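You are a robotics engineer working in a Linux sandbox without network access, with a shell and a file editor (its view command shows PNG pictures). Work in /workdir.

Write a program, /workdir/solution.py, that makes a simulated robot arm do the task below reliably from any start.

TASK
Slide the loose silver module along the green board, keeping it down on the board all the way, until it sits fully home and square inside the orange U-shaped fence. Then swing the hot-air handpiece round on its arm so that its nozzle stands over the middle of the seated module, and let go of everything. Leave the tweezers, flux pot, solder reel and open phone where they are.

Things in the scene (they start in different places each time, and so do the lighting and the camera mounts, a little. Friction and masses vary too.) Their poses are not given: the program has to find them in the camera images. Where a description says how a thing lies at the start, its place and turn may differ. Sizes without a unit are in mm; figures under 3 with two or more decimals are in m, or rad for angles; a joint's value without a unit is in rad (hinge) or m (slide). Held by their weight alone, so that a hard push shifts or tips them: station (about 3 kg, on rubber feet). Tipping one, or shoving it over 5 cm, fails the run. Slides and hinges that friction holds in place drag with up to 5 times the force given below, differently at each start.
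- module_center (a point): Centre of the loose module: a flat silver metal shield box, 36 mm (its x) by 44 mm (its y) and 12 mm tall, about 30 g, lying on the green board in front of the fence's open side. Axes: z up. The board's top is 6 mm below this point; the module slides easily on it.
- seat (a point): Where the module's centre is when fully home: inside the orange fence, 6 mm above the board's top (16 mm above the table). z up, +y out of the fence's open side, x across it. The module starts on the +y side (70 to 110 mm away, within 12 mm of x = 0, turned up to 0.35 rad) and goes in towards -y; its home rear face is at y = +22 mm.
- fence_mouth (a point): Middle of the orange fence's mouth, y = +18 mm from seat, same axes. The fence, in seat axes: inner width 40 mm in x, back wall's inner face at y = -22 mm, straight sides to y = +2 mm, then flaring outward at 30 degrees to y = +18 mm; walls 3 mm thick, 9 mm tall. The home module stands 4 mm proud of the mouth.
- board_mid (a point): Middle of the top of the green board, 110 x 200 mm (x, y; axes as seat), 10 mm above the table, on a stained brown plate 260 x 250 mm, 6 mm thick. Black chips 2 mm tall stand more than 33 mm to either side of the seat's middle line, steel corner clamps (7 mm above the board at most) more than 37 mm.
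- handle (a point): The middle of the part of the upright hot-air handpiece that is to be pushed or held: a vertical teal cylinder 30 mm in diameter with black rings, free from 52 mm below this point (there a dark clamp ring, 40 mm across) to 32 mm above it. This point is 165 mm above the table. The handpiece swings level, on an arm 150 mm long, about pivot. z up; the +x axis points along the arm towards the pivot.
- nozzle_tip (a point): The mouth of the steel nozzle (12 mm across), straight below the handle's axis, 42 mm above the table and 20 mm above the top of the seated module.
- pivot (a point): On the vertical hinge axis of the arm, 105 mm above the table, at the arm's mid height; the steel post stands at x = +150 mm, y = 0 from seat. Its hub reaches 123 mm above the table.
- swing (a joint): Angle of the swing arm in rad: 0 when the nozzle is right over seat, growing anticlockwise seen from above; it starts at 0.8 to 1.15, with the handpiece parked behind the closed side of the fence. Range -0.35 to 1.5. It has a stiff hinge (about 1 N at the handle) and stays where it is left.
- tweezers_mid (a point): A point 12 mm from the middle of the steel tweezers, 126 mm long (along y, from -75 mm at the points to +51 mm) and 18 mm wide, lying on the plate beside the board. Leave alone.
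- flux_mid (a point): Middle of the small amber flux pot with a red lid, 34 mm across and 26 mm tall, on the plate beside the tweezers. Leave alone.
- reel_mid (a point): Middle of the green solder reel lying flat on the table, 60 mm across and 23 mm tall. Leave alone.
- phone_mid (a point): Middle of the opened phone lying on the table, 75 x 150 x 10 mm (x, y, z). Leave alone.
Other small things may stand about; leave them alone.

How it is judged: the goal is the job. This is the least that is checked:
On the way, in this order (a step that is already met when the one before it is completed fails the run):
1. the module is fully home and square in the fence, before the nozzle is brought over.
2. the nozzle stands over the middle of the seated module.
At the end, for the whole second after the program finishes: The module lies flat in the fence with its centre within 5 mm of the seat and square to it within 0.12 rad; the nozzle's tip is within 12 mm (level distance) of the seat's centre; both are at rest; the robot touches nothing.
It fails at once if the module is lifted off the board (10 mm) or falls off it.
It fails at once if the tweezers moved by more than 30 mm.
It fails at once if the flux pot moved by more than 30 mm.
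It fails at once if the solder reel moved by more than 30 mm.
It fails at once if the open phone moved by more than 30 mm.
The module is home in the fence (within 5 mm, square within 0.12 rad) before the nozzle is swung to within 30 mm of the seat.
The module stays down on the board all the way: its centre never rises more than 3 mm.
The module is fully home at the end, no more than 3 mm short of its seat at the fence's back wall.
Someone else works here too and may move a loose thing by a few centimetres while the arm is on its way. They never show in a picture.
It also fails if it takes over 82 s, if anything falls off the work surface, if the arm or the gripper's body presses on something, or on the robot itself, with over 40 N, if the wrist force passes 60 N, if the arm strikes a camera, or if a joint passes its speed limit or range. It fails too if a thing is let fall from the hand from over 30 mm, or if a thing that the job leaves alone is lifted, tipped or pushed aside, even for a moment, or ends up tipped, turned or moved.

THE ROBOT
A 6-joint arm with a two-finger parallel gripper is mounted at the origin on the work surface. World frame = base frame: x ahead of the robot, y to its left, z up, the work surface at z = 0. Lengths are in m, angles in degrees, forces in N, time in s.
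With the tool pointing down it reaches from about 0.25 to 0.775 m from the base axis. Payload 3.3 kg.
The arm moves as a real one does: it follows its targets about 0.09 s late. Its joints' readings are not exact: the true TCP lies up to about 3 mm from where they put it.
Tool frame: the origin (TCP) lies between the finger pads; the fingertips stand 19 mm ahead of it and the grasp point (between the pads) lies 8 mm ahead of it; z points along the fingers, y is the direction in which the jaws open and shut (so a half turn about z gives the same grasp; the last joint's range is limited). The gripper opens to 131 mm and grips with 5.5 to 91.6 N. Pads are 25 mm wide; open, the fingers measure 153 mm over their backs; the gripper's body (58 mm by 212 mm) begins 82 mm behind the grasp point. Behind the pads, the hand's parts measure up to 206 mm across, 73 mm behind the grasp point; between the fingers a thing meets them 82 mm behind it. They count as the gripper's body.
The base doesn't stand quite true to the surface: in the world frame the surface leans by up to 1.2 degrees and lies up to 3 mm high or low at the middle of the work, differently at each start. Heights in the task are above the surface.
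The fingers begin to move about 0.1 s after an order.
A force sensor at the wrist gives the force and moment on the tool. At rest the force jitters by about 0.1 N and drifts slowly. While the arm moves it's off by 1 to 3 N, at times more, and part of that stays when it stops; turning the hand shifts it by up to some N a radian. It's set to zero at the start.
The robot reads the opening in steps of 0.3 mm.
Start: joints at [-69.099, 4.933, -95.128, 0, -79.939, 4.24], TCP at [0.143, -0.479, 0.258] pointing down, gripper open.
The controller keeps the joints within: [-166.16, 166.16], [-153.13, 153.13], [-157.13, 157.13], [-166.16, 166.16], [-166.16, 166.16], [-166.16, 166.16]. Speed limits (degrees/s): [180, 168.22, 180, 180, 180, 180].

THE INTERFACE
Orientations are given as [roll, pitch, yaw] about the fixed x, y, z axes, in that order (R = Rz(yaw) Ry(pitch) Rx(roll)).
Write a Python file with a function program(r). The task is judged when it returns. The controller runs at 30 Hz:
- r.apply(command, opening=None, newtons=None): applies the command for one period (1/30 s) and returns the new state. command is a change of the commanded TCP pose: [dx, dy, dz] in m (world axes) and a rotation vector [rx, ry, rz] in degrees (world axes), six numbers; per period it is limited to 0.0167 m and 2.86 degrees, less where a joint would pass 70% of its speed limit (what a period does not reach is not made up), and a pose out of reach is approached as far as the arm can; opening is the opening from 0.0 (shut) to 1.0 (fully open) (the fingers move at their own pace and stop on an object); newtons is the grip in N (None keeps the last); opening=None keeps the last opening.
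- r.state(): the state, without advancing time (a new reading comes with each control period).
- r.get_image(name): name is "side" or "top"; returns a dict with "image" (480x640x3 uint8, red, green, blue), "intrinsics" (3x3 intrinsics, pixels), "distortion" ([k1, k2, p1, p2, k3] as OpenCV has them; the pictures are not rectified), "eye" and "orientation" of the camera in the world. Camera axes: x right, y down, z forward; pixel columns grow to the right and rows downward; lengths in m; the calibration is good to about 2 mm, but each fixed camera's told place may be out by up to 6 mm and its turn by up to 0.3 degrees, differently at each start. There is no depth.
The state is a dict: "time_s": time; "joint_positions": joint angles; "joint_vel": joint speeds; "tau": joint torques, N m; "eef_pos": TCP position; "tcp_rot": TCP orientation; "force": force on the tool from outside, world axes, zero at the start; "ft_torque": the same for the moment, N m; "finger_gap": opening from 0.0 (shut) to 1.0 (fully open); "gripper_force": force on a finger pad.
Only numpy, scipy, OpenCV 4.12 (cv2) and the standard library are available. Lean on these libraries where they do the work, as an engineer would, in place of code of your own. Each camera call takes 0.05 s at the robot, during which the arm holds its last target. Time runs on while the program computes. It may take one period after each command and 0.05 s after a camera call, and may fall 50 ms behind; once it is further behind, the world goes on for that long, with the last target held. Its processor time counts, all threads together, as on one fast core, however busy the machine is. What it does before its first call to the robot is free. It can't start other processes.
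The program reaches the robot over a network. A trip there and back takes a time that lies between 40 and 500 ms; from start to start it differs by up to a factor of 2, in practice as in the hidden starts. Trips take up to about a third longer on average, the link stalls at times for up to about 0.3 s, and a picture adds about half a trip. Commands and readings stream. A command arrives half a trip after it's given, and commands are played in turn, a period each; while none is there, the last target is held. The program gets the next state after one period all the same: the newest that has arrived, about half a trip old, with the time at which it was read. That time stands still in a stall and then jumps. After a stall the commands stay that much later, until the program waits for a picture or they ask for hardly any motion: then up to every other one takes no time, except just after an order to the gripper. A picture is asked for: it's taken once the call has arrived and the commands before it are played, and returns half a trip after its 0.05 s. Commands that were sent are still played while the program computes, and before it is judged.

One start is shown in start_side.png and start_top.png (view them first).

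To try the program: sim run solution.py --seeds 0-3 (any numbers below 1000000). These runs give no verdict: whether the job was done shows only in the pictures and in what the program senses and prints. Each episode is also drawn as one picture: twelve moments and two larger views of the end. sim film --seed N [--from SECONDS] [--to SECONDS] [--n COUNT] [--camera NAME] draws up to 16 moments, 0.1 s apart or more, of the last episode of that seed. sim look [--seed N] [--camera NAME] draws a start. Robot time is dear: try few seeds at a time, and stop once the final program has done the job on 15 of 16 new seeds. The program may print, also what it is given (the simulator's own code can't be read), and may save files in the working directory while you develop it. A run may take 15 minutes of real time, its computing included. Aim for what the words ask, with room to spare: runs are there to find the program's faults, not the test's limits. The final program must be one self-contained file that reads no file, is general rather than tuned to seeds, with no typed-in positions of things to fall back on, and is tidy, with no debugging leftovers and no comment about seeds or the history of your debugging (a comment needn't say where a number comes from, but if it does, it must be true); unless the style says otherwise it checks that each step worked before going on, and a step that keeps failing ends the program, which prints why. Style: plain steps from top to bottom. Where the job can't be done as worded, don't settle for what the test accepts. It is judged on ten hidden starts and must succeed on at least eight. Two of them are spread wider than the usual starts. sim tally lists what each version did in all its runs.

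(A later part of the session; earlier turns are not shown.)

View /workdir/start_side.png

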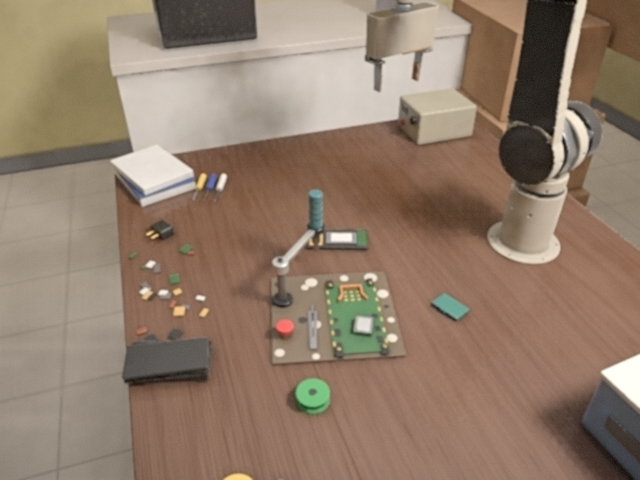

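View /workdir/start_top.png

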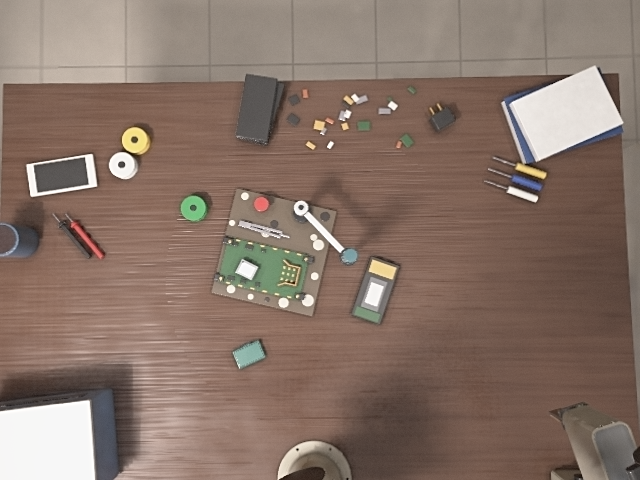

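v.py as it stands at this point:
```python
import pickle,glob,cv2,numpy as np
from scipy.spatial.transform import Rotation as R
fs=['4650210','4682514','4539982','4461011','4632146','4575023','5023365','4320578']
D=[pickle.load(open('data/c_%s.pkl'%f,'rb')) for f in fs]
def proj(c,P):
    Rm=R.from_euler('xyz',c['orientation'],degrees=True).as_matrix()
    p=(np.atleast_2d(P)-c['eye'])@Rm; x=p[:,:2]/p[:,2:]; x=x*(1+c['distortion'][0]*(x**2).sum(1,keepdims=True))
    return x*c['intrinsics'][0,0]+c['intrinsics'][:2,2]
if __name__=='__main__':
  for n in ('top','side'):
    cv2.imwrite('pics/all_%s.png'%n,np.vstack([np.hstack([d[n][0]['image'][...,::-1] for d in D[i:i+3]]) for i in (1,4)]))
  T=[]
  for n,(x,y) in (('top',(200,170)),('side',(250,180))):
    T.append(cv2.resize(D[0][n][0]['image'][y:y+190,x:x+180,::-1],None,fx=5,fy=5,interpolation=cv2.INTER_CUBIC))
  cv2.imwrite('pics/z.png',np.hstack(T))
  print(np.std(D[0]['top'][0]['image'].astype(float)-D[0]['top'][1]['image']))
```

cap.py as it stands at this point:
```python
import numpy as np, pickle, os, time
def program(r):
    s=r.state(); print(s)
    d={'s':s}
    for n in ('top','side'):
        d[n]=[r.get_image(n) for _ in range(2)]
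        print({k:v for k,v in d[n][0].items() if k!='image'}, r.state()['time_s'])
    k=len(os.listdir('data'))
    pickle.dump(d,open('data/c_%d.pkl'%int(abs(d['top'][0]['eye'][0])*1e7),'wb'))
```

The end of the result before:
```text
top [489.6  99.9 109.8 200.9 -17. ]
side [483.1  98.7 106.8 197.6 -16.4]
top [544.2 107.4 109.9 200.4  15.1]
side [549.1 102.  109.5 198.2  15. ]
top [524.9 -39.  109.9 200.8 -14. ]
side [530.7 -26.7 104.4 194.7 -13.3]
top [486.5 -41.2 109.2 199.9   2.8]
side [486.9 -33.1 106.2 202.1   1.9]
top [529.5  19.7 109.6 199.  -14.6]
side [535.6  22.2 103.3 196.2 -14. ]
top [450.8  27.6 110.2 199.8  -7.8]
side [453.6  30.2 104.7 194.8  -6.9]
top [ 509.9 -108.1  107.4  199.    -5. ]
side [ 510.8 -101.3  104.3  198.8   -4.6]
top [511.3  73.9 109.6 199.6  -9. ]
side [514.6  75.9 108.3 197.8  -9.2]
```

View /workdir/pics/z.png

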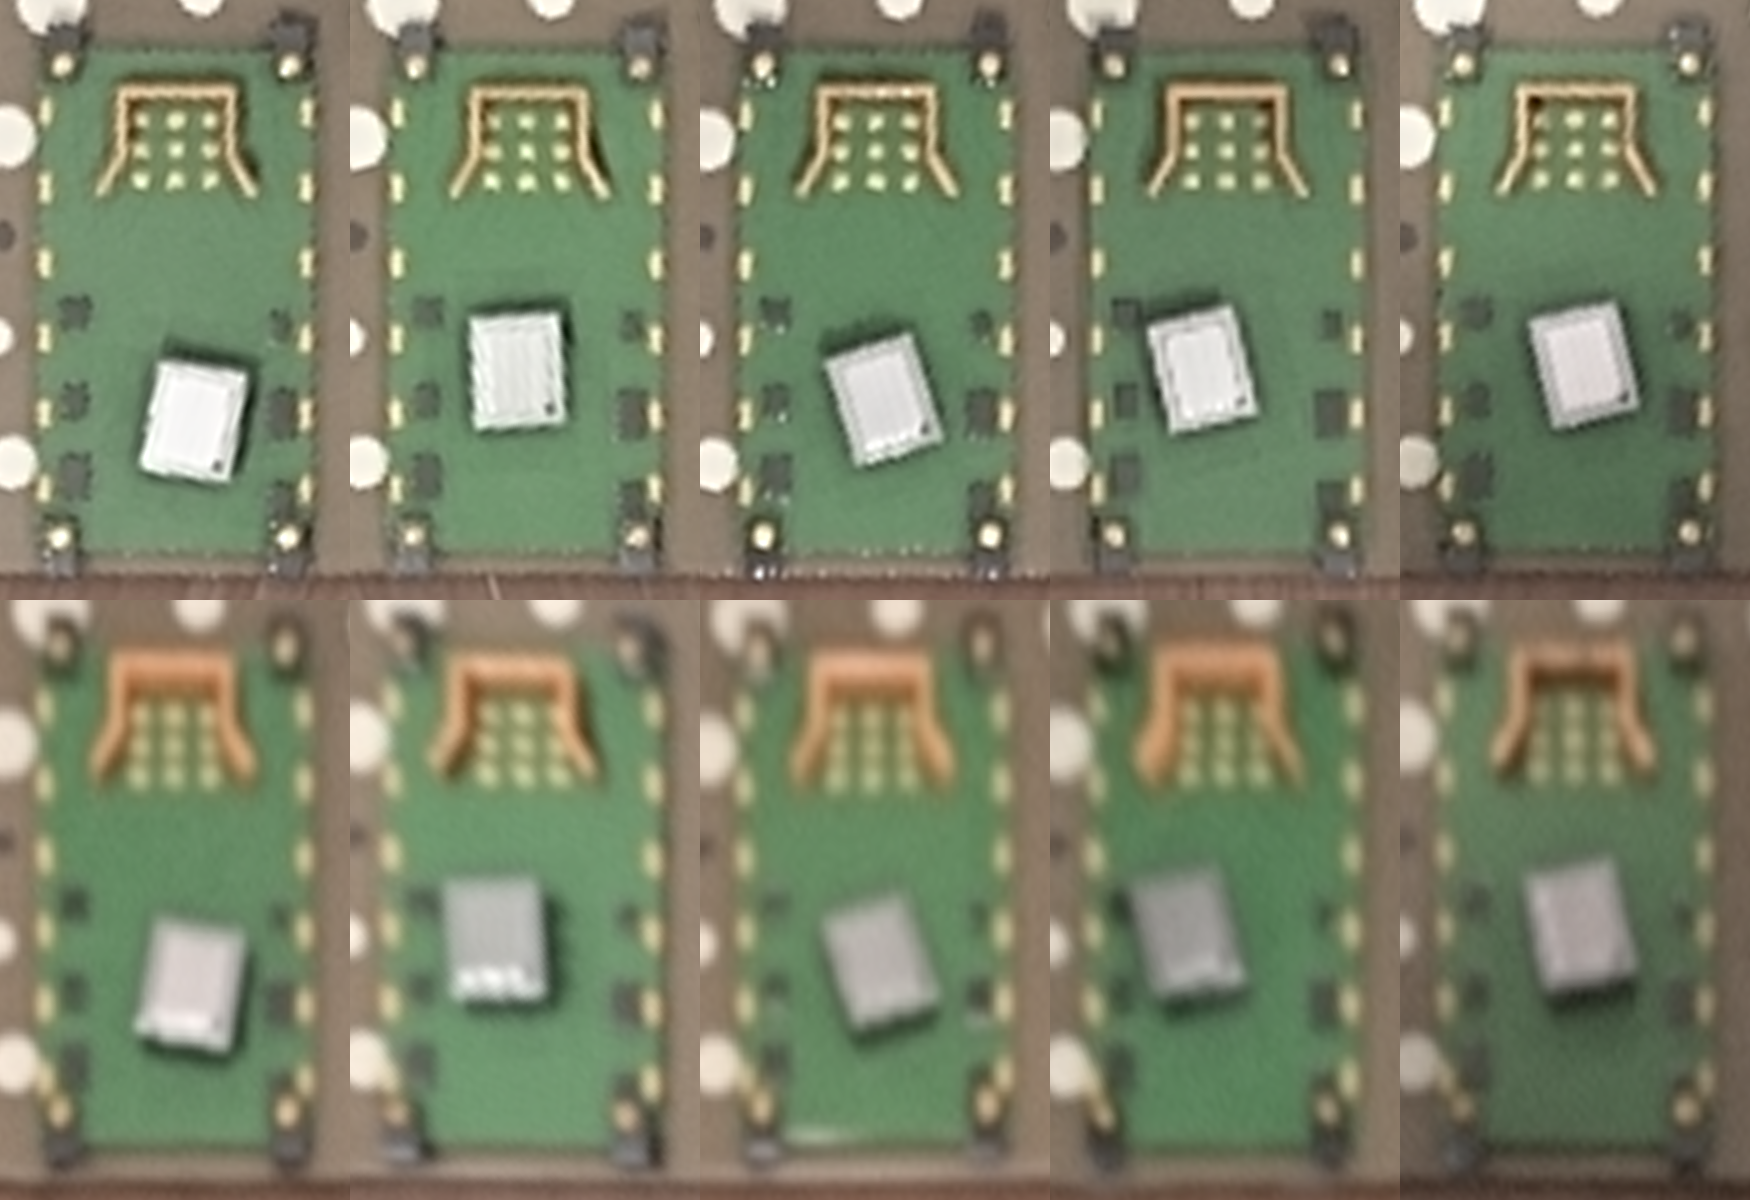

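```bash
cd /workdir; cat > vis.py <<'E'
"""Slide the module home into its fence, then swing the hot-air nozzle over it.

Lengths are in m and angles in rad. "Seat axes" have their origin on the table under the seat,
+y out of the fence's mouth and z up.
"""
import cv2
import numpy as np
from scipy.optimize import least_squares
from scipy.spatial.transform import Rotation
from scipy.special import expit

MM = 1e-3

# The station in seat axes.
BOARD_TOP = 10 * MM
FENCE_TOP = 19 * MM
MODULE_TOP = 22 * MM
MODULE_WIDTH, MODULE_LENGTH = 36 * MM, 44 * MM
ARM_LENGTH = 150 * MM
HANDLE_RADIUS, HANDLE_BOTTOM, HANDLE_TOP = 15 * MM, 113 * MM, 197 * MM


class StepFailed(Exception):
    """A step did not work; the message says why."""


# ---------------------------------------------------------------- geometry

def turn(yaw):
    return Rotation.from_euler("z", yaw).as_matrix()


def rectangle(x, y, width, length, yaw=0.0):
    corners = np.array([[-1, -1], [1, -1], [1, 1], [-1, 1]]) * [width / 2, length / 2]
    return corners @ turn(yaw)[:2, :2].T + [x, y]


def at_height(outline, z):
    return np.column_stack([outline, np.full(len(outline), z)])


def prism(outline, bottom, top):
    return np.vstack([at_height(outline, bottom), at_height(outline, top)])


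def handle_place(swing):
    return ARM_LENGTH * np.array([1 - np.cos(swing), -np.sin(swing)])


BOARD = rectangle(0, 60, 110, 200) * MM
EDGE_PADS = [rectangle(x, y, 4, 10) * MM for x in (-52, 52) for y in range(-15, 136, 30)]
SEAT_PADS = [rectangle(x, y, 5, 5) * MM for x in (-14, 0, 14) for y in (-12, 0, 12)]
FENCE_WALLS = [rectangle(0, -23.5, 46, 3) * MM] + [
    wall * MM for side in (-1, 1) for wall in (
        rectangle(side * 21.5, -10, 3, 24),
        rectangle(side * 25.9, 9.25, 3, 18.5, -side * np.pi / 6))]


class Frame:
    """Seat axes in the world: their origin, their turn about z and the surface's lean."""

    def __init__(self, origin, yaw, lean=(0.0, 0.0)):
        self.origin, self.yaw, self.lean = np.array(origin, float), yaw, np.array(lean, float)
        self.axes = Rotation.from_rotvec([*lean, 0]).as_matrix() @ turn(yaw)

    def to_world(self, points):
        return np.asarray(points) @ self.axes.T + self.origin

    def from_world(self, points):
        return (np.asarray(points) - self.origin) @ self.axes


# ---------------------------------------------------------------- vision

class Picture:
    """One camera picture with its calibration."""

    def __init__(self, shot):
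        self.rgb = shot["image"].astype(np.float32)
        self.eye = np.array(shot["eye"])
        self.axes = Rotation.from_euler("xyz", shot["orientation"], degrees=True).as_matrix()
        self.intrinsics = np.array(shot["intrinsics"])
        self.distortion = np.array(shot["distortion"])

    def project(self, frame, points):
        local = (frame.to_world(points) - self.eye) @ self.axes
        pixels, _ = cv2.projectPoints(local, np.zeros(3), np.zeros(3), self.intrinsics, self.distortion)
        return pixels[:, 0]

    def plan_view(self, frame, xs, ys, z):
        """The picture resampled on a level grid (rows follow ys, columns xs)."""
        grid = np.stack(np.meshgrid(xs, ys), -1).reshape(-1, 2)
        pixels = self.project(frame, at_height(grid, z)).reshape(len(ys), len(xs), 2)
        return cv2.remap(self.rgb, pixels.astype(np.float32), None, cv2.INTER_LINEAR)


class Patch:
    """The pixels that show a region, for comparison with a drawing of what should be there."""
    BLUR = 0.5  # pixels

    def __init__(self, picture, frame, region, leave_out=()):
        mask = np.zeros(picture.rgb.shape[:2], np.uint8)
        for points, value in [(region, 1)] + [(points, 0) for points in leave_out]:
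            hull = cv2.convexHull(np.rint(picture.project(frame, points)).astype(np.int32))
            cv2.fillConvexPoly(mask, hull, value)
        rows, columns = np.nonzero(mask)
        if len(rows) < 100:
            raise StepFailed("part of the station is out of a camera's view")
        self.picture = picture
        self.pixels = np.array([columns, rows], np.float32)
        self.colours = picture.rgb[rows, columns].astype(float)

    def cover(self, frame, points):
        """The share of each pixel that the convex hull of the points covers."""
        corners = self.picture.project(frame, points)
        corners = corners[cv2.convexHull(corners.astype(np.float32), returnPoints=False)[:, 0]]
        edges = np.roll(corners, -1, 0) - corners
        inward = edges[:, ::-1] * [-1, 1] / np.linalg.norm(edges, axis=1, keepdims=True)
        depth = inward @ self.pixels - (inward * corners).sum(1, keepdims=True)
        if len(corners) > 4:
            return expit(depth.min(0) / self.BLUR)
        return expit(depth / self.BLUR).prod(0)

    def fence_layers(self, frame):
        top = sum(self.cover(frame, at_height(wall, FENCE_TOP)) for wall in FENCE_WALLS)
        body = sum(self.cover(frame, prism(wall, BOARD_TOP, FENCE_TOP)) for wall in FENCE_WALLS)
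        pads = sum(self.cover(frame, at_height(pad, BOARD_TOP)) for pad in SEAT_PADS)
        return [top, np.minimum(body, 1), pads]

    def misfit(self, layers):
        """What is left of the pixels once every layer has been given its best colour."""
        design = np.column_stack([np.ones(len(self.colours)), *layers])
        paint = np.linalg.solve(design.T @ design + 1e-3 * np.eye(design.shape[1]), design.T @ self.colours)
        return (self.colours - design @ paint).ravel()

    def fit(self, draw, start, scale, spread=np.inf):
        """The parameters whose drawing fits best, and the share of the patch's variance it explains."""
        start, scale = np.array(start, float), np.array(scale)

        def residuals(change):
            return np.append(self.misfit(draw(start + change * scale)) / 20, change * scale / spread)

        def jacobian(change):
            here = residuals(change)
            return np.column_stack([(residuals(change + 0.05 * unit) - here) / 0.05
                                    for unit in np.eye(len(change))])

        found = least_squares(residuals, np.zeros(len(start)), jacobian, loss="soft_l1",
                              ftol=1e-4, max_nfev=15)
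        left = np.sum((20 * found.fun[:-len(start)]) ** 2)
        return start + found.x * scale, 1 - left / np.sum(self.misfit([]) ** 2)


def search_station(picture):
    """Rough seat axes, from the largest board-shaped green patch and the orange on it."""
    step = 2.5 * MM
    xs, ys = np.arange(0.2, 0.85, step), np.arange(-0.4, 0.4, step)
    red, green, blue = cv2.split(picture.plan_view(Frame([0, 0, 0], 0.0), xs, ys, BOARD_TOP))
    greenness = np.clip((green - red) / (green + red + 1) / 0.06, 0, 1)
    mask = cv2.morphologyEx((greenness > 0.5).astype(np.uint8), cv2.MORPH_CLOSE, np.ones((3, 3)))
    boxes = [cv2.minAreaRect(c) for c in cv2.findContours(mask, cv2.RETR_EXTERNAL, cv2.CHAIN_APPROX_SIMPLE)[0]]
    wrong = [np.abs(np.sort(size) * step - [0.11, 0.2]).max() for _, size, _ in boxes]
    if not boxes or min(wrong) > 25 * MM:
        raise StepFailed("the green board is not to be seen")
    centre, (width, length), degrees = boxes[np.argmin(wrong)]
    centre = np.array([xs[0] + centre[0] * step, ys[0] + centre[1] * step, 0])
    yaw = np.radians(degrees - (90 if width > length else 0))
    ends = [Frame(centre - turn(a) @ [*BOARD.mean(0), 0], a) for a in (yaw, (yaw + 2 * np.pi) % (2 * np.pi) - np.pi)]

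    def orange(frame):
        around = np.arange(-30, 31, 2) * MM
        red, green, blue = cv2.split(picture.plan_view(frame, around, around, FENCE_TOP))
        return np.maximum(np.minimum(red - green, red - blue - 40), 0).sum()

    return max(ends, key=orange)


def find_station(picture, rough, lean=None):
    """Seat axes as this camera sees them. The lean is fitted too unless it is given."""
    lane = prism(rectangle(0, 100, 92, 140) * MM, BOARD_TOP, BOARD_TOP + 6 * MM)
    patch = Patch(picture, rough, at_height(rectangle(0, 58, 118, 172) * MM, BOARD_TOP), [lane])
    patch = patch

    def frame_of(p):
        return Frame([p[0], p[1], 0], p[2], p[3:] if lean is None else lean)

    def draw(p):
        frame = frame_of(p)
        pads = sum(patch.cover(frame, at_height(pad, BOARD_TOP)) for pad in EDGE_PADS)
        return [patch.cover(frame, at_height(BOARD, BOARD_TOP)), pads, *patch.fence_layers(frame)]

    count = 5 if lean is None else 3
    found, quality = patch.fit(draw, [*rough.origin[:2], rough.yaw, *rough.lean][:count],
                               [MM, MM, 0.01, 0.01, 0.01][:count], np.array([1, 1, 1, 0.01, 0.01][:count]))
    return frame_of(found), quality


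def find_module(picture, frame):
    """The module's x, y and turn in seat axes."""
    step = 2 * MM
    xs, ys = np.arange(-56, 57, 2) * MM, np.arange(-34, 165, 2) * MM
    _, green, blue = cv2.split(picture.plan_view(frame, xs, ys, MODULE_TOP))
    silver = np.clip(blue - np.median(blue / (green + 1)) * green, 0, 25)
    best = (-np.inf,)
    for yaw in np.arange(-0.75, 0.76, 0.15):
        template = np.zeros((29, 29), np.float32)
        outline = rectangle(0, 0, MODULE_WIDTH, MODULE_LENGTH, yaw) / step + 14
        cv2.fillConvexPoly(template, np.rint(outline * 16).astype(np.int32), 1, shift=4)
        _, score, _, (column, row) = cv2.minMaxLoc(cv2.matchTemplate(silver, template, cv2.TM_CCOEFF_NORMED))
        best = max(best, (score, xs[column + 14], ys[row + 14], yaw))
    score, x, y, yaw = best
    patch = Patch(picture, frame, prism(rectangle(x, y, 48 * MM, 54 * MM, yaw), BOARD_TOP, MODULE_TOP))
    fence = patch.fence_layers(frame) if y < 70 * MM else []

    def draw(p):
        outline = rectangle(p[0], p[1], MODULE_WIDTH, MODULE_LENGTH, p[2])
        top = patch.cover(frame, at_height(outline, MODULE_TOP))
        body = patch.cover(frame, prism(outline, BOARD_TOP, MODULE_TOP))
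        across, along = patch.pixels - patch.pixels.mean(1, keepdims=True)
        return [top, top * along, body, (1 - top) * across, (1 - top) * along] + [layer * (1 - body) for layer in fence]

    pose, quality = patch.fit(draw, [x, y, yaw], [MM, MM, 0.03])
    return pose, score, quality


def find_swing(picture, frame):
    """The swing arm's angle, from the teal handle."""
    circle = HANDLE_RADIUS * np.array([[np.cos(a), np.sin(a)] for a in np.arange(16) * np.pi / 8])
    red, green, blue = cv2.split(picture.rgb)
    teal = np.clip((np.minimum(green, blue) - red) / (green + 1) / 0.2, 0, 1)

    def handle(swing, grow=1.0):
        return prism(circle * grow + handle_place(swing), HANDLE_BOTTOM + 10 * MM, HANDLE_TOP)

    def tealness(swing):
        pixels = picture.project(frame, handle(swing, 0.6)).astype(np.float32)
        return cv2.remap(teal, pixels[None], None, cv2.INTER_LINEAR).mean()

    rough = max(np.arange(-0.35, 1.5, 0.02), key=tealness)
    patch = Patch(picture, frame, handle(rough, 1.7))
    patch.colours = 100 * teal[tuple(patch.pixels[::-1].astype(int))][:, None].astype(float)
    (swing,), quality = patch.fit(lambda p: [patch.cover(frame, handle(p[0]))], [rough], [0.01])
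    return swing, tealness(rough), quality
E
cat > t.py <<'E'
from v import D
from vis import *
import time
np.set_printoptions(precision=2,suppress=True,linewidth=200)
ims=[]
for d in D:
  for k in (0,):
    lean=None;row=[]
    for n in ('side','top'):
        t=time.process_time()
        p=Picture(d[n][k]); r=search_station(p); f,q=find_station(p,r,lean); f,q=find_station(p,f,lean); lean=f.lean
        t1=time.process_time()
        m,s,mq=find_module(p,f);t2=time.process_time(); sw=find_swing(p,f)
        print(n.ljust(4),f.origin[:2]*1e3,(f.origin-r.origin)[:2]*1e3,np.degrees([f.yaw,*f.lean]),'%.2f'%q,'|',m*[1e3,1e3,57.3],'%.2f %.2f'%(s,mq),'|',np.array(sw)*[150,1,1],np.array([t1-t,t2-t1,time.process_time()-t2]))
        c=p.project(f,[[.04,.03,.06]])[0].astype(int)-[70,80]; S=4
        im=cv2.resize(d[n][k]['image'][c[1]:c[1]+140,c[0]:c[0]+150],None,fx=S,fy=S,interpolation=cv2.INTER_CUBIC)
        circ=np.array([[np.cos(a),np.sin(a)] for a in np.arange(16)*np.pi/8])*.015
        for P in [at_height(w,FENCE_TOP) for w in FENCE_WALLS]+[at_height(w,BOARD_TOP) for w in EDGE_PADS+[BOARD]]+[at_height(rectangle(m[0],m[1],.036,.044,m[2]),MODULE_TOP),at_height(circ+[.15,0],.123),at_height(circ+handle_place(sw[0]),HANDLE_TOP)]:
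            cv2.polylines(im,[np.rint(((p.project(f,P)-c+.5)*S-.5)*16).astype('i4')],True,(255,0,255),1,cv2.LINE_AA,4)
        row.append(im)
    ims.append(np.vstack(row))
  print()
cv2.imwrite('pics/z.png',np.hstack(ims[:3])[...,::-1])
E
python3 t.py
```

View /workdir/pics/z.png

```text
side [465.28  40.23] [-1.14 -1.37] [-16.56   1.18   0.13] 0.61 | [  7.91 109.37  10.67] 0.90 0.94 | [145.86   0.89   0.57] [0.56 0.02 0.02]
top  [472.17  42.62] [0.07 0.16] [-16.83   1.18   0.13] 0.59 | [  7.48 106.36   9.17] 0.95 0.91 | [148.11   0.94   0.85] [0.38 0.03 0.02]

side [563.63  42.64] [-0.66 -1.31] [15.12  1.11  1.93] 0.51 | [-2.66 90.38 -3.02] 0.88 0.91 | [145.7    0.96   0.6 ] [0.7  0.02 0.02]
top  [559.76  50.31] [-0.29  0.59] [15.46  1.11  1.93] 0.54 | [-5.27 86.26 -3.41] 0.95 0.89 | [145.71   0.78   0.75] [0.46 0.03 0.02]

side [515.85 -84.89] [-1.31 -0.28] [-13.64   1.76  -0.61] 0.58 | [  2.76 101.6  -17.53] 0.91 0.96 | [130.7    0.79   0.57] [0.46 0.02 0.02]
top  [510.74 -96.1 ] [0.59 0.79] [-14.04   1.76  -0.61] 0.60 | [  2.11  99.33 -17.52] 0.95 0.91 | [133.35   0.82   0.76] [0.47 0.02 0.02]

side [488.92 -95.55] [-0.3  -2.97] [ 2.73  0.41 -1.08] 0.60 | [ -7.88  89.63 -10.49] 0.90 0.91 | [158.28   0.88   0.62] [0.54 0.02 0.02]
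top  [ 490.17 -100.42] [0.73 0.53] [ 2.81  0.41 -1.08] 0.56 | [ -9.99  87.3  -13.69] 0.93 0.90 | [157.56   0.77   0.69] [0.52 0.03 0.02]

side [519.83 -38.44] [-1.42 -2.22] [-14.17   0.96   0.4 ] 0.51 | [  2.51  87.39 -11.98] 0.92 0.98 | [164.88   0.31   0.12] [0.51 0.02 0.02]
top  [514.04 -38.59] [-0.1  -0.06] [-14.67   0.96   0.4 ] 0.54 | [  2.63  84.88 -13.09] 0.93 0.91 | [171.5    0.6    0.51] [0.35 0.02 0.02]

side [445.51 -29.59] [-1.01 -0.49] [-7.26  1.96 -0.11] 0.56 | [ -9.32  87.19 -18.08] 0.88 0.95 | [119.59   0.88   0.63] [0.62 0.02 0.02]
top  [442.84 -31.19] [0.26 0.68] [-7.64  1.96 -0.11] 0.54 | [-10.28  85.16 -17.27] 0.94 0.90 | [122.24   0.87   0.77] [0.42 0.02 0.02]

side [ 504.98 -164.82] [-1.51 -3.69] [-4.4   0.59  0.48] 0.47 | [12.82 97.65 -6.6 ] 0.91 0.98 | [154.54   0.69   0.43] [0.53 0.02 0.02]
top  [ 505.16 -167.99] [ 0.01 -0.49] [-4.01  0.59  0.48] 0.45 | [12.26 95.63 -6.87] 0.95 0.92 | [157.13   0.5    0.48] [0.48 0.03 0.02]

side [505.3   15.57] [ 0.68 -0.95] [-9.12  1.35 -0.48] 0.61 | [ -4.33 106.54  12.5 ] 0.92 0.96 | [160.97   0.89   0.52] [0.47 0.02 0.02]
top  [502.8   14.94] [1.18 0.2 ] [-9.3   1.35 -0.48] 0.55 | [ -5.42 104.53  13.43] 0.92 0.91 | [160.54   0.87   0.75] [0.78 0.02 0.01]
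```

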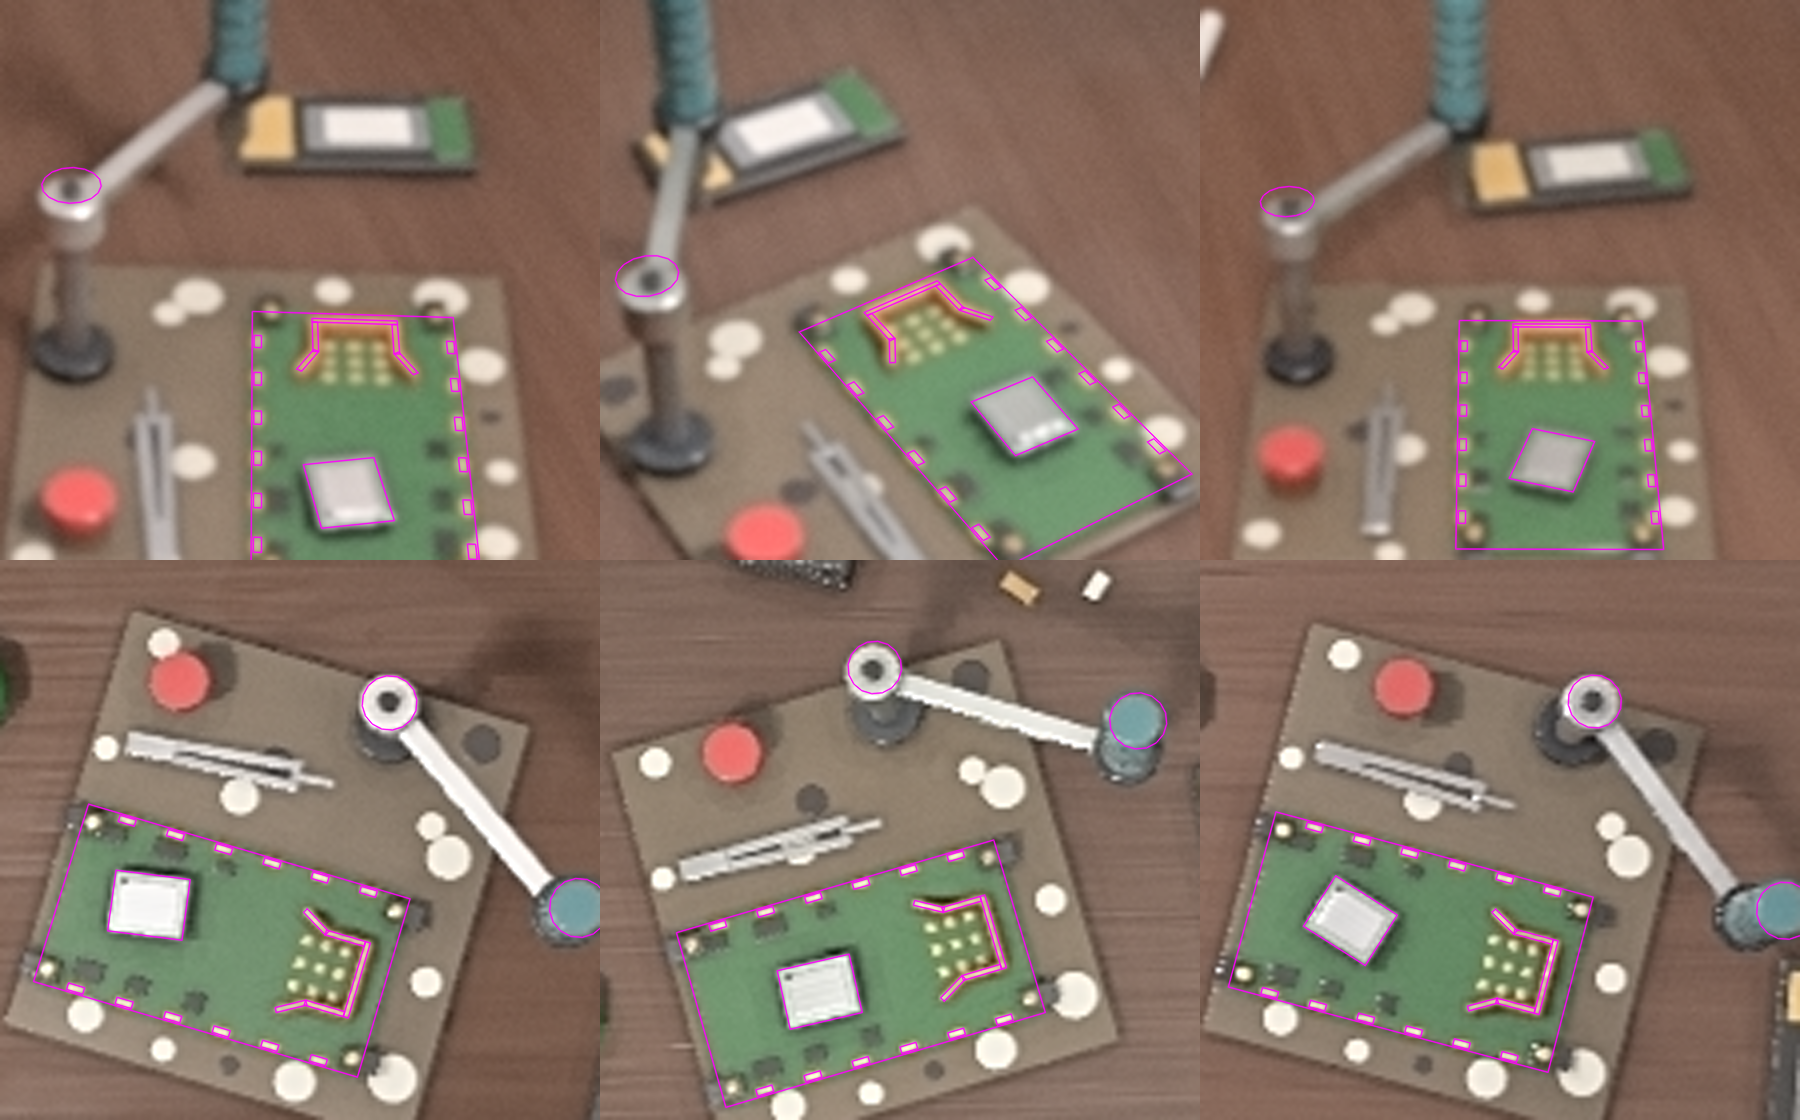

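```bash
cd /workdir; cat > t2.py <<'E'
from v import D
from vis import *
np.set_printoptions(precision=2,suppress=True,linewidth=200)
xs=np.arange(-70,70,.25)*MM; ys=np.arange(-55,175,.25)*MM
A={'top':[],'side':[]};M={'top':[],'side':[]}
for d in D:
  for n in A:
    p=Picture(d[n][0]); r=search_station(p); f,q=find_station(p,r,(0,0)); m,_,_=find_module(p,f)
    print(n,m*[1e3,1e3,57.3])
    A[n].append(p.plan_view(f,xs,ys,BOARD_TOP))
    g=Frame(f.to_world([m[0],m[1],0]),f.yaw+m[2]); M[n].append(p.plan_view(g,np.arange(-35,35,.125)*MM,np.arange(-55,60,.125)*MM,MODULE_TOP))
from scipy.signal import find_peaks
for n in A:
  a=np.mean(A[n],0); R=a[...,0]
  def pk(v,c): 
    return c[find_peaks(cv2.GaussianBlur(v[None],(0,0),5)[0],prominence=12)[0]]*1e3
  for x in (-52,52,0,14,45): print(n,'x',x,pk(R[:,abs(xs-x*MM)<.002].mean(1),ys))
  for y in (-12,0,12,45,75): print(n,'y',y,pk(R[abs(ys-y*MM)<.002].mean(0),xs))
cv2.imwrite('pics/z.png',np.hstack([np.mean(A[n],0) for n in A]+[np.mean(M[n],0) for n in A])[...,::-1])
E
python3 t2.py
```

View /workdir/pics/z.png

```text
top [  7.61 106.44   8.98]
side [  8.11 107.72  10.76]
top [-4.77 86.   -3.53]
side [-2.76 88.63 -2.73]
top [  2.05  98.89 -17.3 ]
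side [  2.44  98.96 -17.45]
top [-10.3   87.2  -13.69]
side [ -8.47  89.38 -10.75]
top [  3.11  84.85 -13.58]
side [  2.86  86.28 -11.92]
top [-10.32  84.49 -16.98]
side [ -9.83  84.75 -17.8 ]
top [12.48 95.46 -6.94]
side [13.43 96.82 -6.81]
top [ -5.49 104.56  13.51]
side [ -4.53 104.77  12.59]
top x -52 [-15.5   14.75  44.5   75.25 104.5  135.25]
top x 52 [-15.25  15.    44.5   75.   105.   135.  ]
top x 0 [-23.75 -12.     0.    12.    93.75 166.5 ]
top x 14 [-23.75 -12.     0.    12.    99.5  166.5 ]
top x 45 [-34.25  42.5   81.75 123.5  154.  ]
top y -12 [-52.   -21.25 -13.75   0.    13.75  22.    52.  ]
top y 0 [-21.25 -14.     0.    13.75  22.  ]
top y 12 [-52.   -27.25 -14.     0.    14.    27.75  52.  ]
top y 45 [-52.  52.]
top y 75 [-52.    -4.75  52.  ]
side x -52 [-14.75  15.    44.5   74.5  104.   133.25]
side x 52 [-14.5   15.    44.75  74.5  104.   133.75]
side x 0 [-32.5  -11.75  85.   170.25]
side x 14 [-32.   -11.75  82.   170.  ]
side x 45 [-40.25  13.5   80.   146.25]
side y -12 [-23.5   -0.25  18.5   52.25]
side y 0 [-27.75 -14.25   0.    23.5 ]
side y 12 [-30.75 -14.25   0.    14.25  28.    52.  ]
side y 45 [-52.25  52.25]
side y 75 [-52.    -3.25  52.5 ]
[ WARN:0@11.888] global loadsave.cpp:1063 imwrite_ Unsupported depth image for selected encoder is fallbacked to CV_8U.
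```

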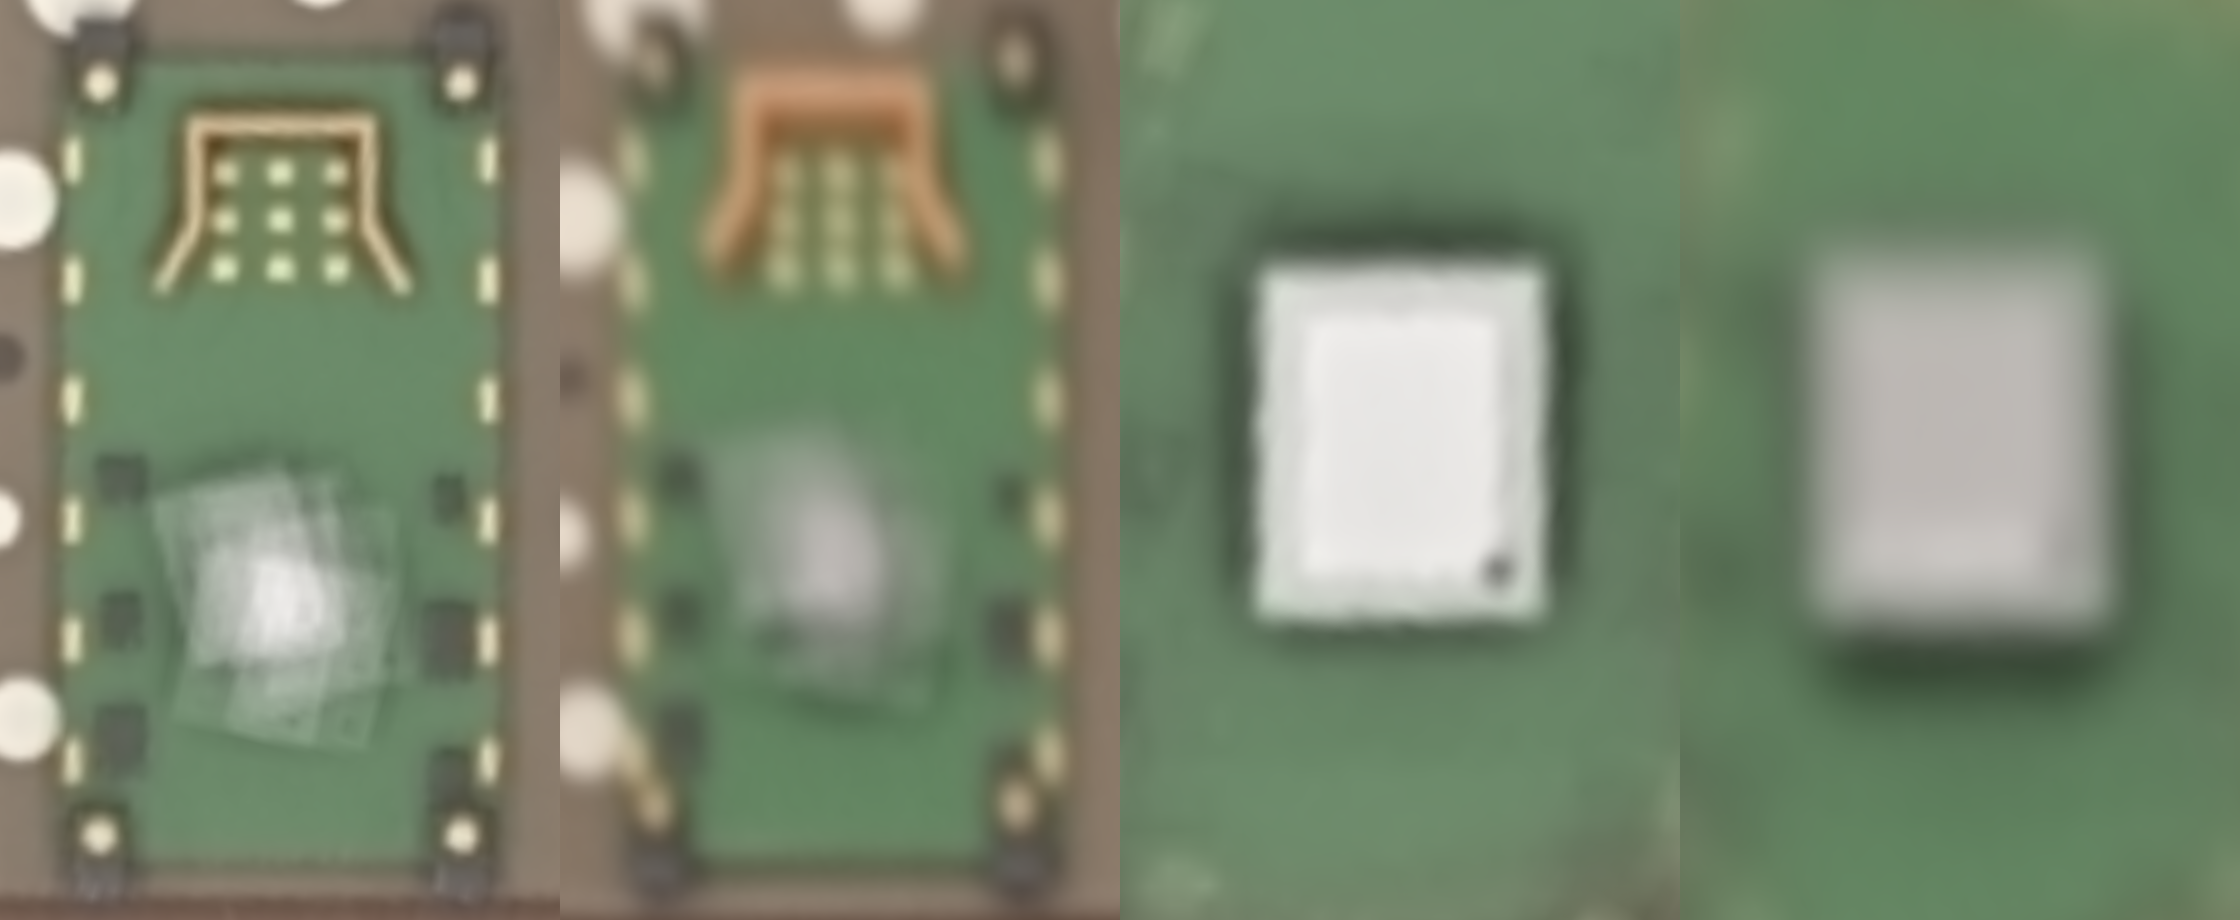

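```bash
cd /workdir; python3 - <<'E'
s=open('vis.py').read()
a=s.index('def find_station'); b=s.index('def find_module')
s=s[:a]+'''def find_station(picture, rough):
    """Seat axes as this camera sees them, from the board, its gold pads and the fence."""
    lane = prism(rectangle(0, 100, 92, 140) * MM, BOARD_TOP, BOARD_TOP + 6 * MM)
    patch = Patch(picture, rough, at_height(rectangle(0, 58, 118, 172) * MM, BOARD_TOP), [lane])

    def frame_of(p):
        return Frame([p[0], p[1], rough.origin[2]], p[2], rough.lean)

    def draw(p):
        frame = frame_of(p)
        pads = sum(patch.cover(frame, at_height(pad, BOARD_TOP)) for pad in EDGE_PADS)
        return [patch.cover(frame, at_height(BOARD, BOARD_TOP)), pads, *patch.fence_layers(frame)]

    found, quality = patch.fit(draw, [*rough.origin[:2], rough.yaw], [MM, MM, 0.01])
    return frame_of(found), quality


def find_lean(picture, frame):
    """The frame with the surface's lean, from where the top camera sees the hub on its tall post."""
    hub = at_height(circle(ARM_LENGTH, 0, HUB_RADIUS), HUB_TOP)
    pin = at_height(circle(ARM_LENGTH, 0, PIN_RADIUS), HUB_TOP)
    patch = Patch(picture, frame, at_height(circle(ARM_LENGTH, 0, HUB_RADIUS + 4 * MM), HUB_TOP))

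    def draw(lean):
        leaning = Frame(frame.origin, frame.yaw, lean)
        return [patch.cover(leaning, hub), patch.cover(leaning, pin)]

    lean, quality = patch.fit(draw, [0, 0], [0.01, 0.01])
    return Frame(frame.origin, frame.yaw, lean), quality


'''+s[b:]
s=s.replace("def at_height","""def circle(x, y, radius):
    angles = np.arange(16) * np.pi / 8
    return radius * np.column_stack([np.cos(angles), np.sin(angles)]) + [x, y]


def at_height""",1)
s=s.replace("HANDLE_RADIUS, HANDLE_B","HUB_RADIUS, PIN_RADIUS, HUB_TOP = 16 * MM, 6 * MM, 123 * MM\nHANDLE_RADIUS, HANDLE_B",1)
s=s.replace("len(rows) < 100","len(rows) < 50")
s=s.replace("def fit(self, draw, start, scale, spread=np.inf)","def fit(self, draw, start, scale)").replace("np.append(self.misfit(draw(start + change * scale)) / 20, change * scale / spread)","self.misfit(draw(start + change * scale)) / 20").replace("found.fun[:-len(start)]","found.fun")
a=s.index('def find_swing')
s=s[:a]+'''def find_swing(picture, frame):
    """The swing arm's angle, from the teal handle."""
    red, green, blue = cv2.split(picture.rgb)
    teal = np.clip((np.minimum(green, blue) - red) / (green + 1), -0.1, 0.25)

    def handle(swing, grow=1.0):
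        return prism(circle(*handle_place(swing), HANDLE_RADIUS * grow), HANDLE_BOTTOM + 10 * MM, HANDLE_TOP)

    def tealness(swing):
        pixels = picture.project(frame, handle(swing, 0.6)).astype(np.float32)
        return cv2.remap(teal, pixels[None], None, cv2.INTER_LINEAR).mean()

    rough = max(np.arange(-0.35, 1.5, 0.02), key=tealness)
    patch = Patch(picture, frame, handle(rough, 1.7))
    patch.colours = 300 * teal[tuple(patch.pixels[::-1].astype(int))][:, None].astype(float)
    (swing,), quality = patch.fit(lambda p: [patch.cover(frame, handle(p[0]))], [rough], [0.01])
    return swing, tealness(rough), quality
'''
open('vis.py','w').write(s)
s=open('t.py').read()
s=s.replace("for n in ('side','top')","for n in ('top','side')").replace("f,q=find_station(p,r,lean); f,q=find_station(p,f,lean); lean=f.lean","""f,q=find_station(p,Frame(r.origin,r.yaw,(0,0) if lean is None else lean))
        if n=='top': f,lq=find_lean(p,f); lean=f.lean; print('leanq',lq)""")
s=s.replace("ims[:3]","ims[4:7]")
open('t.py','w').write(s)
E
python3 t.py
cat > arm.py <<'E'


# ---------------------------------------------------------------- motion

PERIOD = 1 / 30
FINGERTIP = 19 * MM
FULL_OPENING = 131 * MM


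class Arm:
    """Moves the downward-pointing hand; a pose is the fingertips' place and the tool's yaw."""

    def __init__(self, robot):
        self.robot = robot
        self.state = robot.state()
        self.place = self.measured()
        self.yaw = np.radians(self.state["tcp_rot"][2])

    def measured(self):
        return np.array(self.state["eef_pos"]) - [0, 0, FINGERTIP]

    def step(self, place, yaw, **grip):
        self.state = self.robot.apply([*(place - self.place), 0, 0, np.degrees(yaw - self.yaw)], **grip)
        self.place, self.yaw = np.array(place), yaw

    def move(self, place, yaw=None, speed=0.25):
        start, start_yaw = self.place, self.yaw
        yaw = start_yaw if yaw is None else yaw
        distance = np.linalg.norm(place - start)
        seconds = max(1.57 * distance / speed, 1.57 * abs(yaw - start_yaw) / 1.2, 2.2 * np.sqrt(distance / 1.0), 0.2)
        for share in (1 - np.cos(np.linspace(0, np.pi, int(seconds / PERIOD) + 2)[1:])) / 2:
            self.step(start + share * (place - start), start_yaw + share * (yaw - start_yaw))
E
cat > e1.txt <<'E'
import pickle
def program(r):
    arm=Arm(r); L=[]; ims=[]
    st=arm.step
    def step(*a,**k):
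        st(*a,**k); s=arm.state; L.append([s['time_s'],*arm.place,*arm.measured(),*s['force'],s['finger_gap']*131,s['gripper_force'],s['tcp_rot'][2],np.degrees(arm.yaw),np.abs(s['joint_vel']).max()])
    arm.step=step
    def wait(t,**k):
        for i in range(int(t*30)): arm.step(arm.place,arm.yaw,**k)
    def shot(n): ims.append(r.get_image(n)); return Picture(ims[-1])
    top,side=shot('top'),shot('side')
    ft,_=find_station(top,search_station(top)); fs,_=find_station(side,search_station(side)); m,_,_=find_module(top,ft)
    f=Frame((ft.origin+fs.origin)/2,ft.yaw); print(m)
    arm.move(f.to_world([m[0],m[1],.25]),f.yaw-np.pi/2+m[2]); wait(1); shot('top');print(find_module(shot('side'),fs))
    arm.move(f.to_world([m[0],m[1],.06])); wait(1); shot('top'); m,*_=find_module(shot('side'),fs); print(m)
    wait(1.5,opening=8/131,newtons=10)
    arm.move(f.to_world([m[0],m[1],.031])); wait(1); shot('side')
    f0=arm.state['force'].copy(); off=arm.place-arm.measured(); print(off,f0)
    for i in range(600):
        if abs(arm.state['force'][2]-f0[2])>6 or arm.place[2]<.012: break
        lead=(arm.measured()+off-arm.place)[2]
        arm.step(arm.place-[0,0,np.clip(.0007-lead,0,.0002)],arm.yaw)
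    wait(1); print(arm.place,arm.measured(),arm.state['force'])
    arm.move(arm.place+[0,0,.03]); wait(1); print(find_module(shot('side'),fs))
    pickle.dump((np.array(L),ims),open('data/e1.pkl','wb'))
E
cat vis.py arm.py e1.txt > e1.py; sim run e1.py --seeds 0
```

```text
leanq 0.8321746198780339
top  [472.2   42.41] [ 0.09 -0.04] [-16.81   0.85  -0.09] 0.58 | [  7.56 106.54   9.03] 0.95 0.91 | [148.64   0.21   0.91] [0.33 0.02 0.02]
side [465.3   39.99] [-1.12 -1.61] [-16.5    0.85  -0.09] 0.65 | [  8.06 109.    10.73] 0.90 0.94 | [147.2    0.19   0.64] [0.3  0.02 0.02]

leanq 0.8086967093753124
top  [560.15  50.13] [0.11 0.4 ] [15.35  0.59 -0.04] 0.54 | [-4.75 86.18 -3.5 ] 0.96 0.89 | [150.17   0.18   0.81] [0.33 0.03 0.02]
side [564.38  42.03] [ 0.09 -1.92] [15.59  0.59 -0.04] 0.59 | [-2.67 89.14 -2.71] 0.88 0.91 | [149.94   0.17   0.59] [0.33 0.03 0.02]

leanq 0.7977121772396678
top  [510.62 -96.47] [0.47 0.41] [-14.14   0.43  -0.96] 0.60 | [  2.54  99.21 -17.4 ] 0.95 0.91 | [135.95   0.19   0.87] [0.43 0.02 0.02]
side [515.73 -86.2 ] [-1.43 -1.59] [-13.53   0.43  -0.96] 0.59 | [  2.92  99.87 -17.46] 0.92 0.96 | [132.84   0.15   0.61] [0.32 0.02 0.02]

leanq 0.7837828936504174
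top  [ 489.95 -100.49] [0.51 0.46] [ 2.77  0.07 -1.62] 0.57 | [ -9.58  87.18 -13.71] 0.93 0.90 | [159.47   0.18   0.78] [0.33 0.03 0.02]
side [489.11 -95.89] [-0.11 -3.31] [ 2.88  0.07 -1.62] 0.64 | [ -7.9   89.04 -10.46] 0.90 0.91 | [159.62   0.19   0.69] [0.31 0.02 0.02]

leanq 0.7345181486222248
top  [514.13 -38.79] [-0.01 -0.26] [-14.68  -0.25   0.11] 0.54 | [  3.12  84.77 -13.52] 0.93 0.91 | [167.88   0.13   0.73] [0.29 0.02 0.02]
side [519.76 -39.34] [-1.49 -3.11] [-13.92  -0.25   0.11] 0.55 | [  2.82  85.91 -11.92] 0.92 0.98 | [166.5    0.03   0.31] [0.32 0.02 0.02]

leanq 0.8335163139856038
top  [442.83 -31.58] [0.25 0.3 ] [-7.64  0.81 -0.64] 0.55 | [ -9.92  85.01 -17.1 ] 0.94 0.90 | [124.16   0.21   0.87] [0.4  0.02 0.02]
side [445.53 -30.55] [-0.99 -1.45] [-7.12  0.81 -0.64] 0.55 | [ -9.47  85.7  -17.76] 0.89 0.96 | [122.01   0.18   0.63] [0.29 0.02 0.02]

leanq 0.7474990293725153
top  [ 505.24 -168.12] [ 0.09 -0.61] [-3.98 -0.08  0.62] 0.48 | [12.24 95.41 -6.91] 0.95 0.92 | [155.66   0.1    0.75] [0.33 0.03 0.02]
side [ 504.7  -165.55] [-1.8  -4.42] [-4.02 -0.08  0.62] 0.53 | [13.32 96.51 -6.99] 0.92 0.98 | [154.54   0.14   0.54] [0.32 0.02 0.02]

leanq 0.8520900936395098
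top  [502.69  14.68] [ 1.07 -0.06] [-9.4   0.79 -1.32] 0.54 | [ -5.02 104.91  13.43] 0.93 0.91 | [163.2    0.19   0.85] [0.36 0.03 0.02]
side [505.5  15.1] [ 0.87 -1.43] [-8.91  0.79 -1.32] 0.59 | [ -3.96 105.92  12.69] 0.93 0.97 | [163.34   0.18   0.56] [0.52 0.03 0.02]

seed 0: ran (35.73 s, 0.25 s of it while the program computed)
  peaks (forces smoothed over 0.04 s; joint_speed as a share of its limit): {'wrist_N': 1.53, 'joint_speed': 0.26}
  printed:
    [0.0076142  0.10644099 0.15673737]
    (array([0.00811378, 0.10769026, 0.18749896]), 0.9169948697090149, np.float64(0.9439351206147736))
    [0.00807393 0.10767955 0.18844698]
    [0.00077303 0.00046461 0.00022028] [ 2.18354366 -0.93565468 -0.07591824]
    [0.50753677 0.14157501 0.03052844] [0.5079705  0.14142967 0.03144432] [ 2.28178862 -0.70401408  0.14431342]
    (array([0.00791234, 0.10773668, 0.18276376]), 0.9394564032554626, np.float64(0.9374718806738475))
seed 0 drawn, picture: /workdir/pics/film_9_0.png
1 run
```

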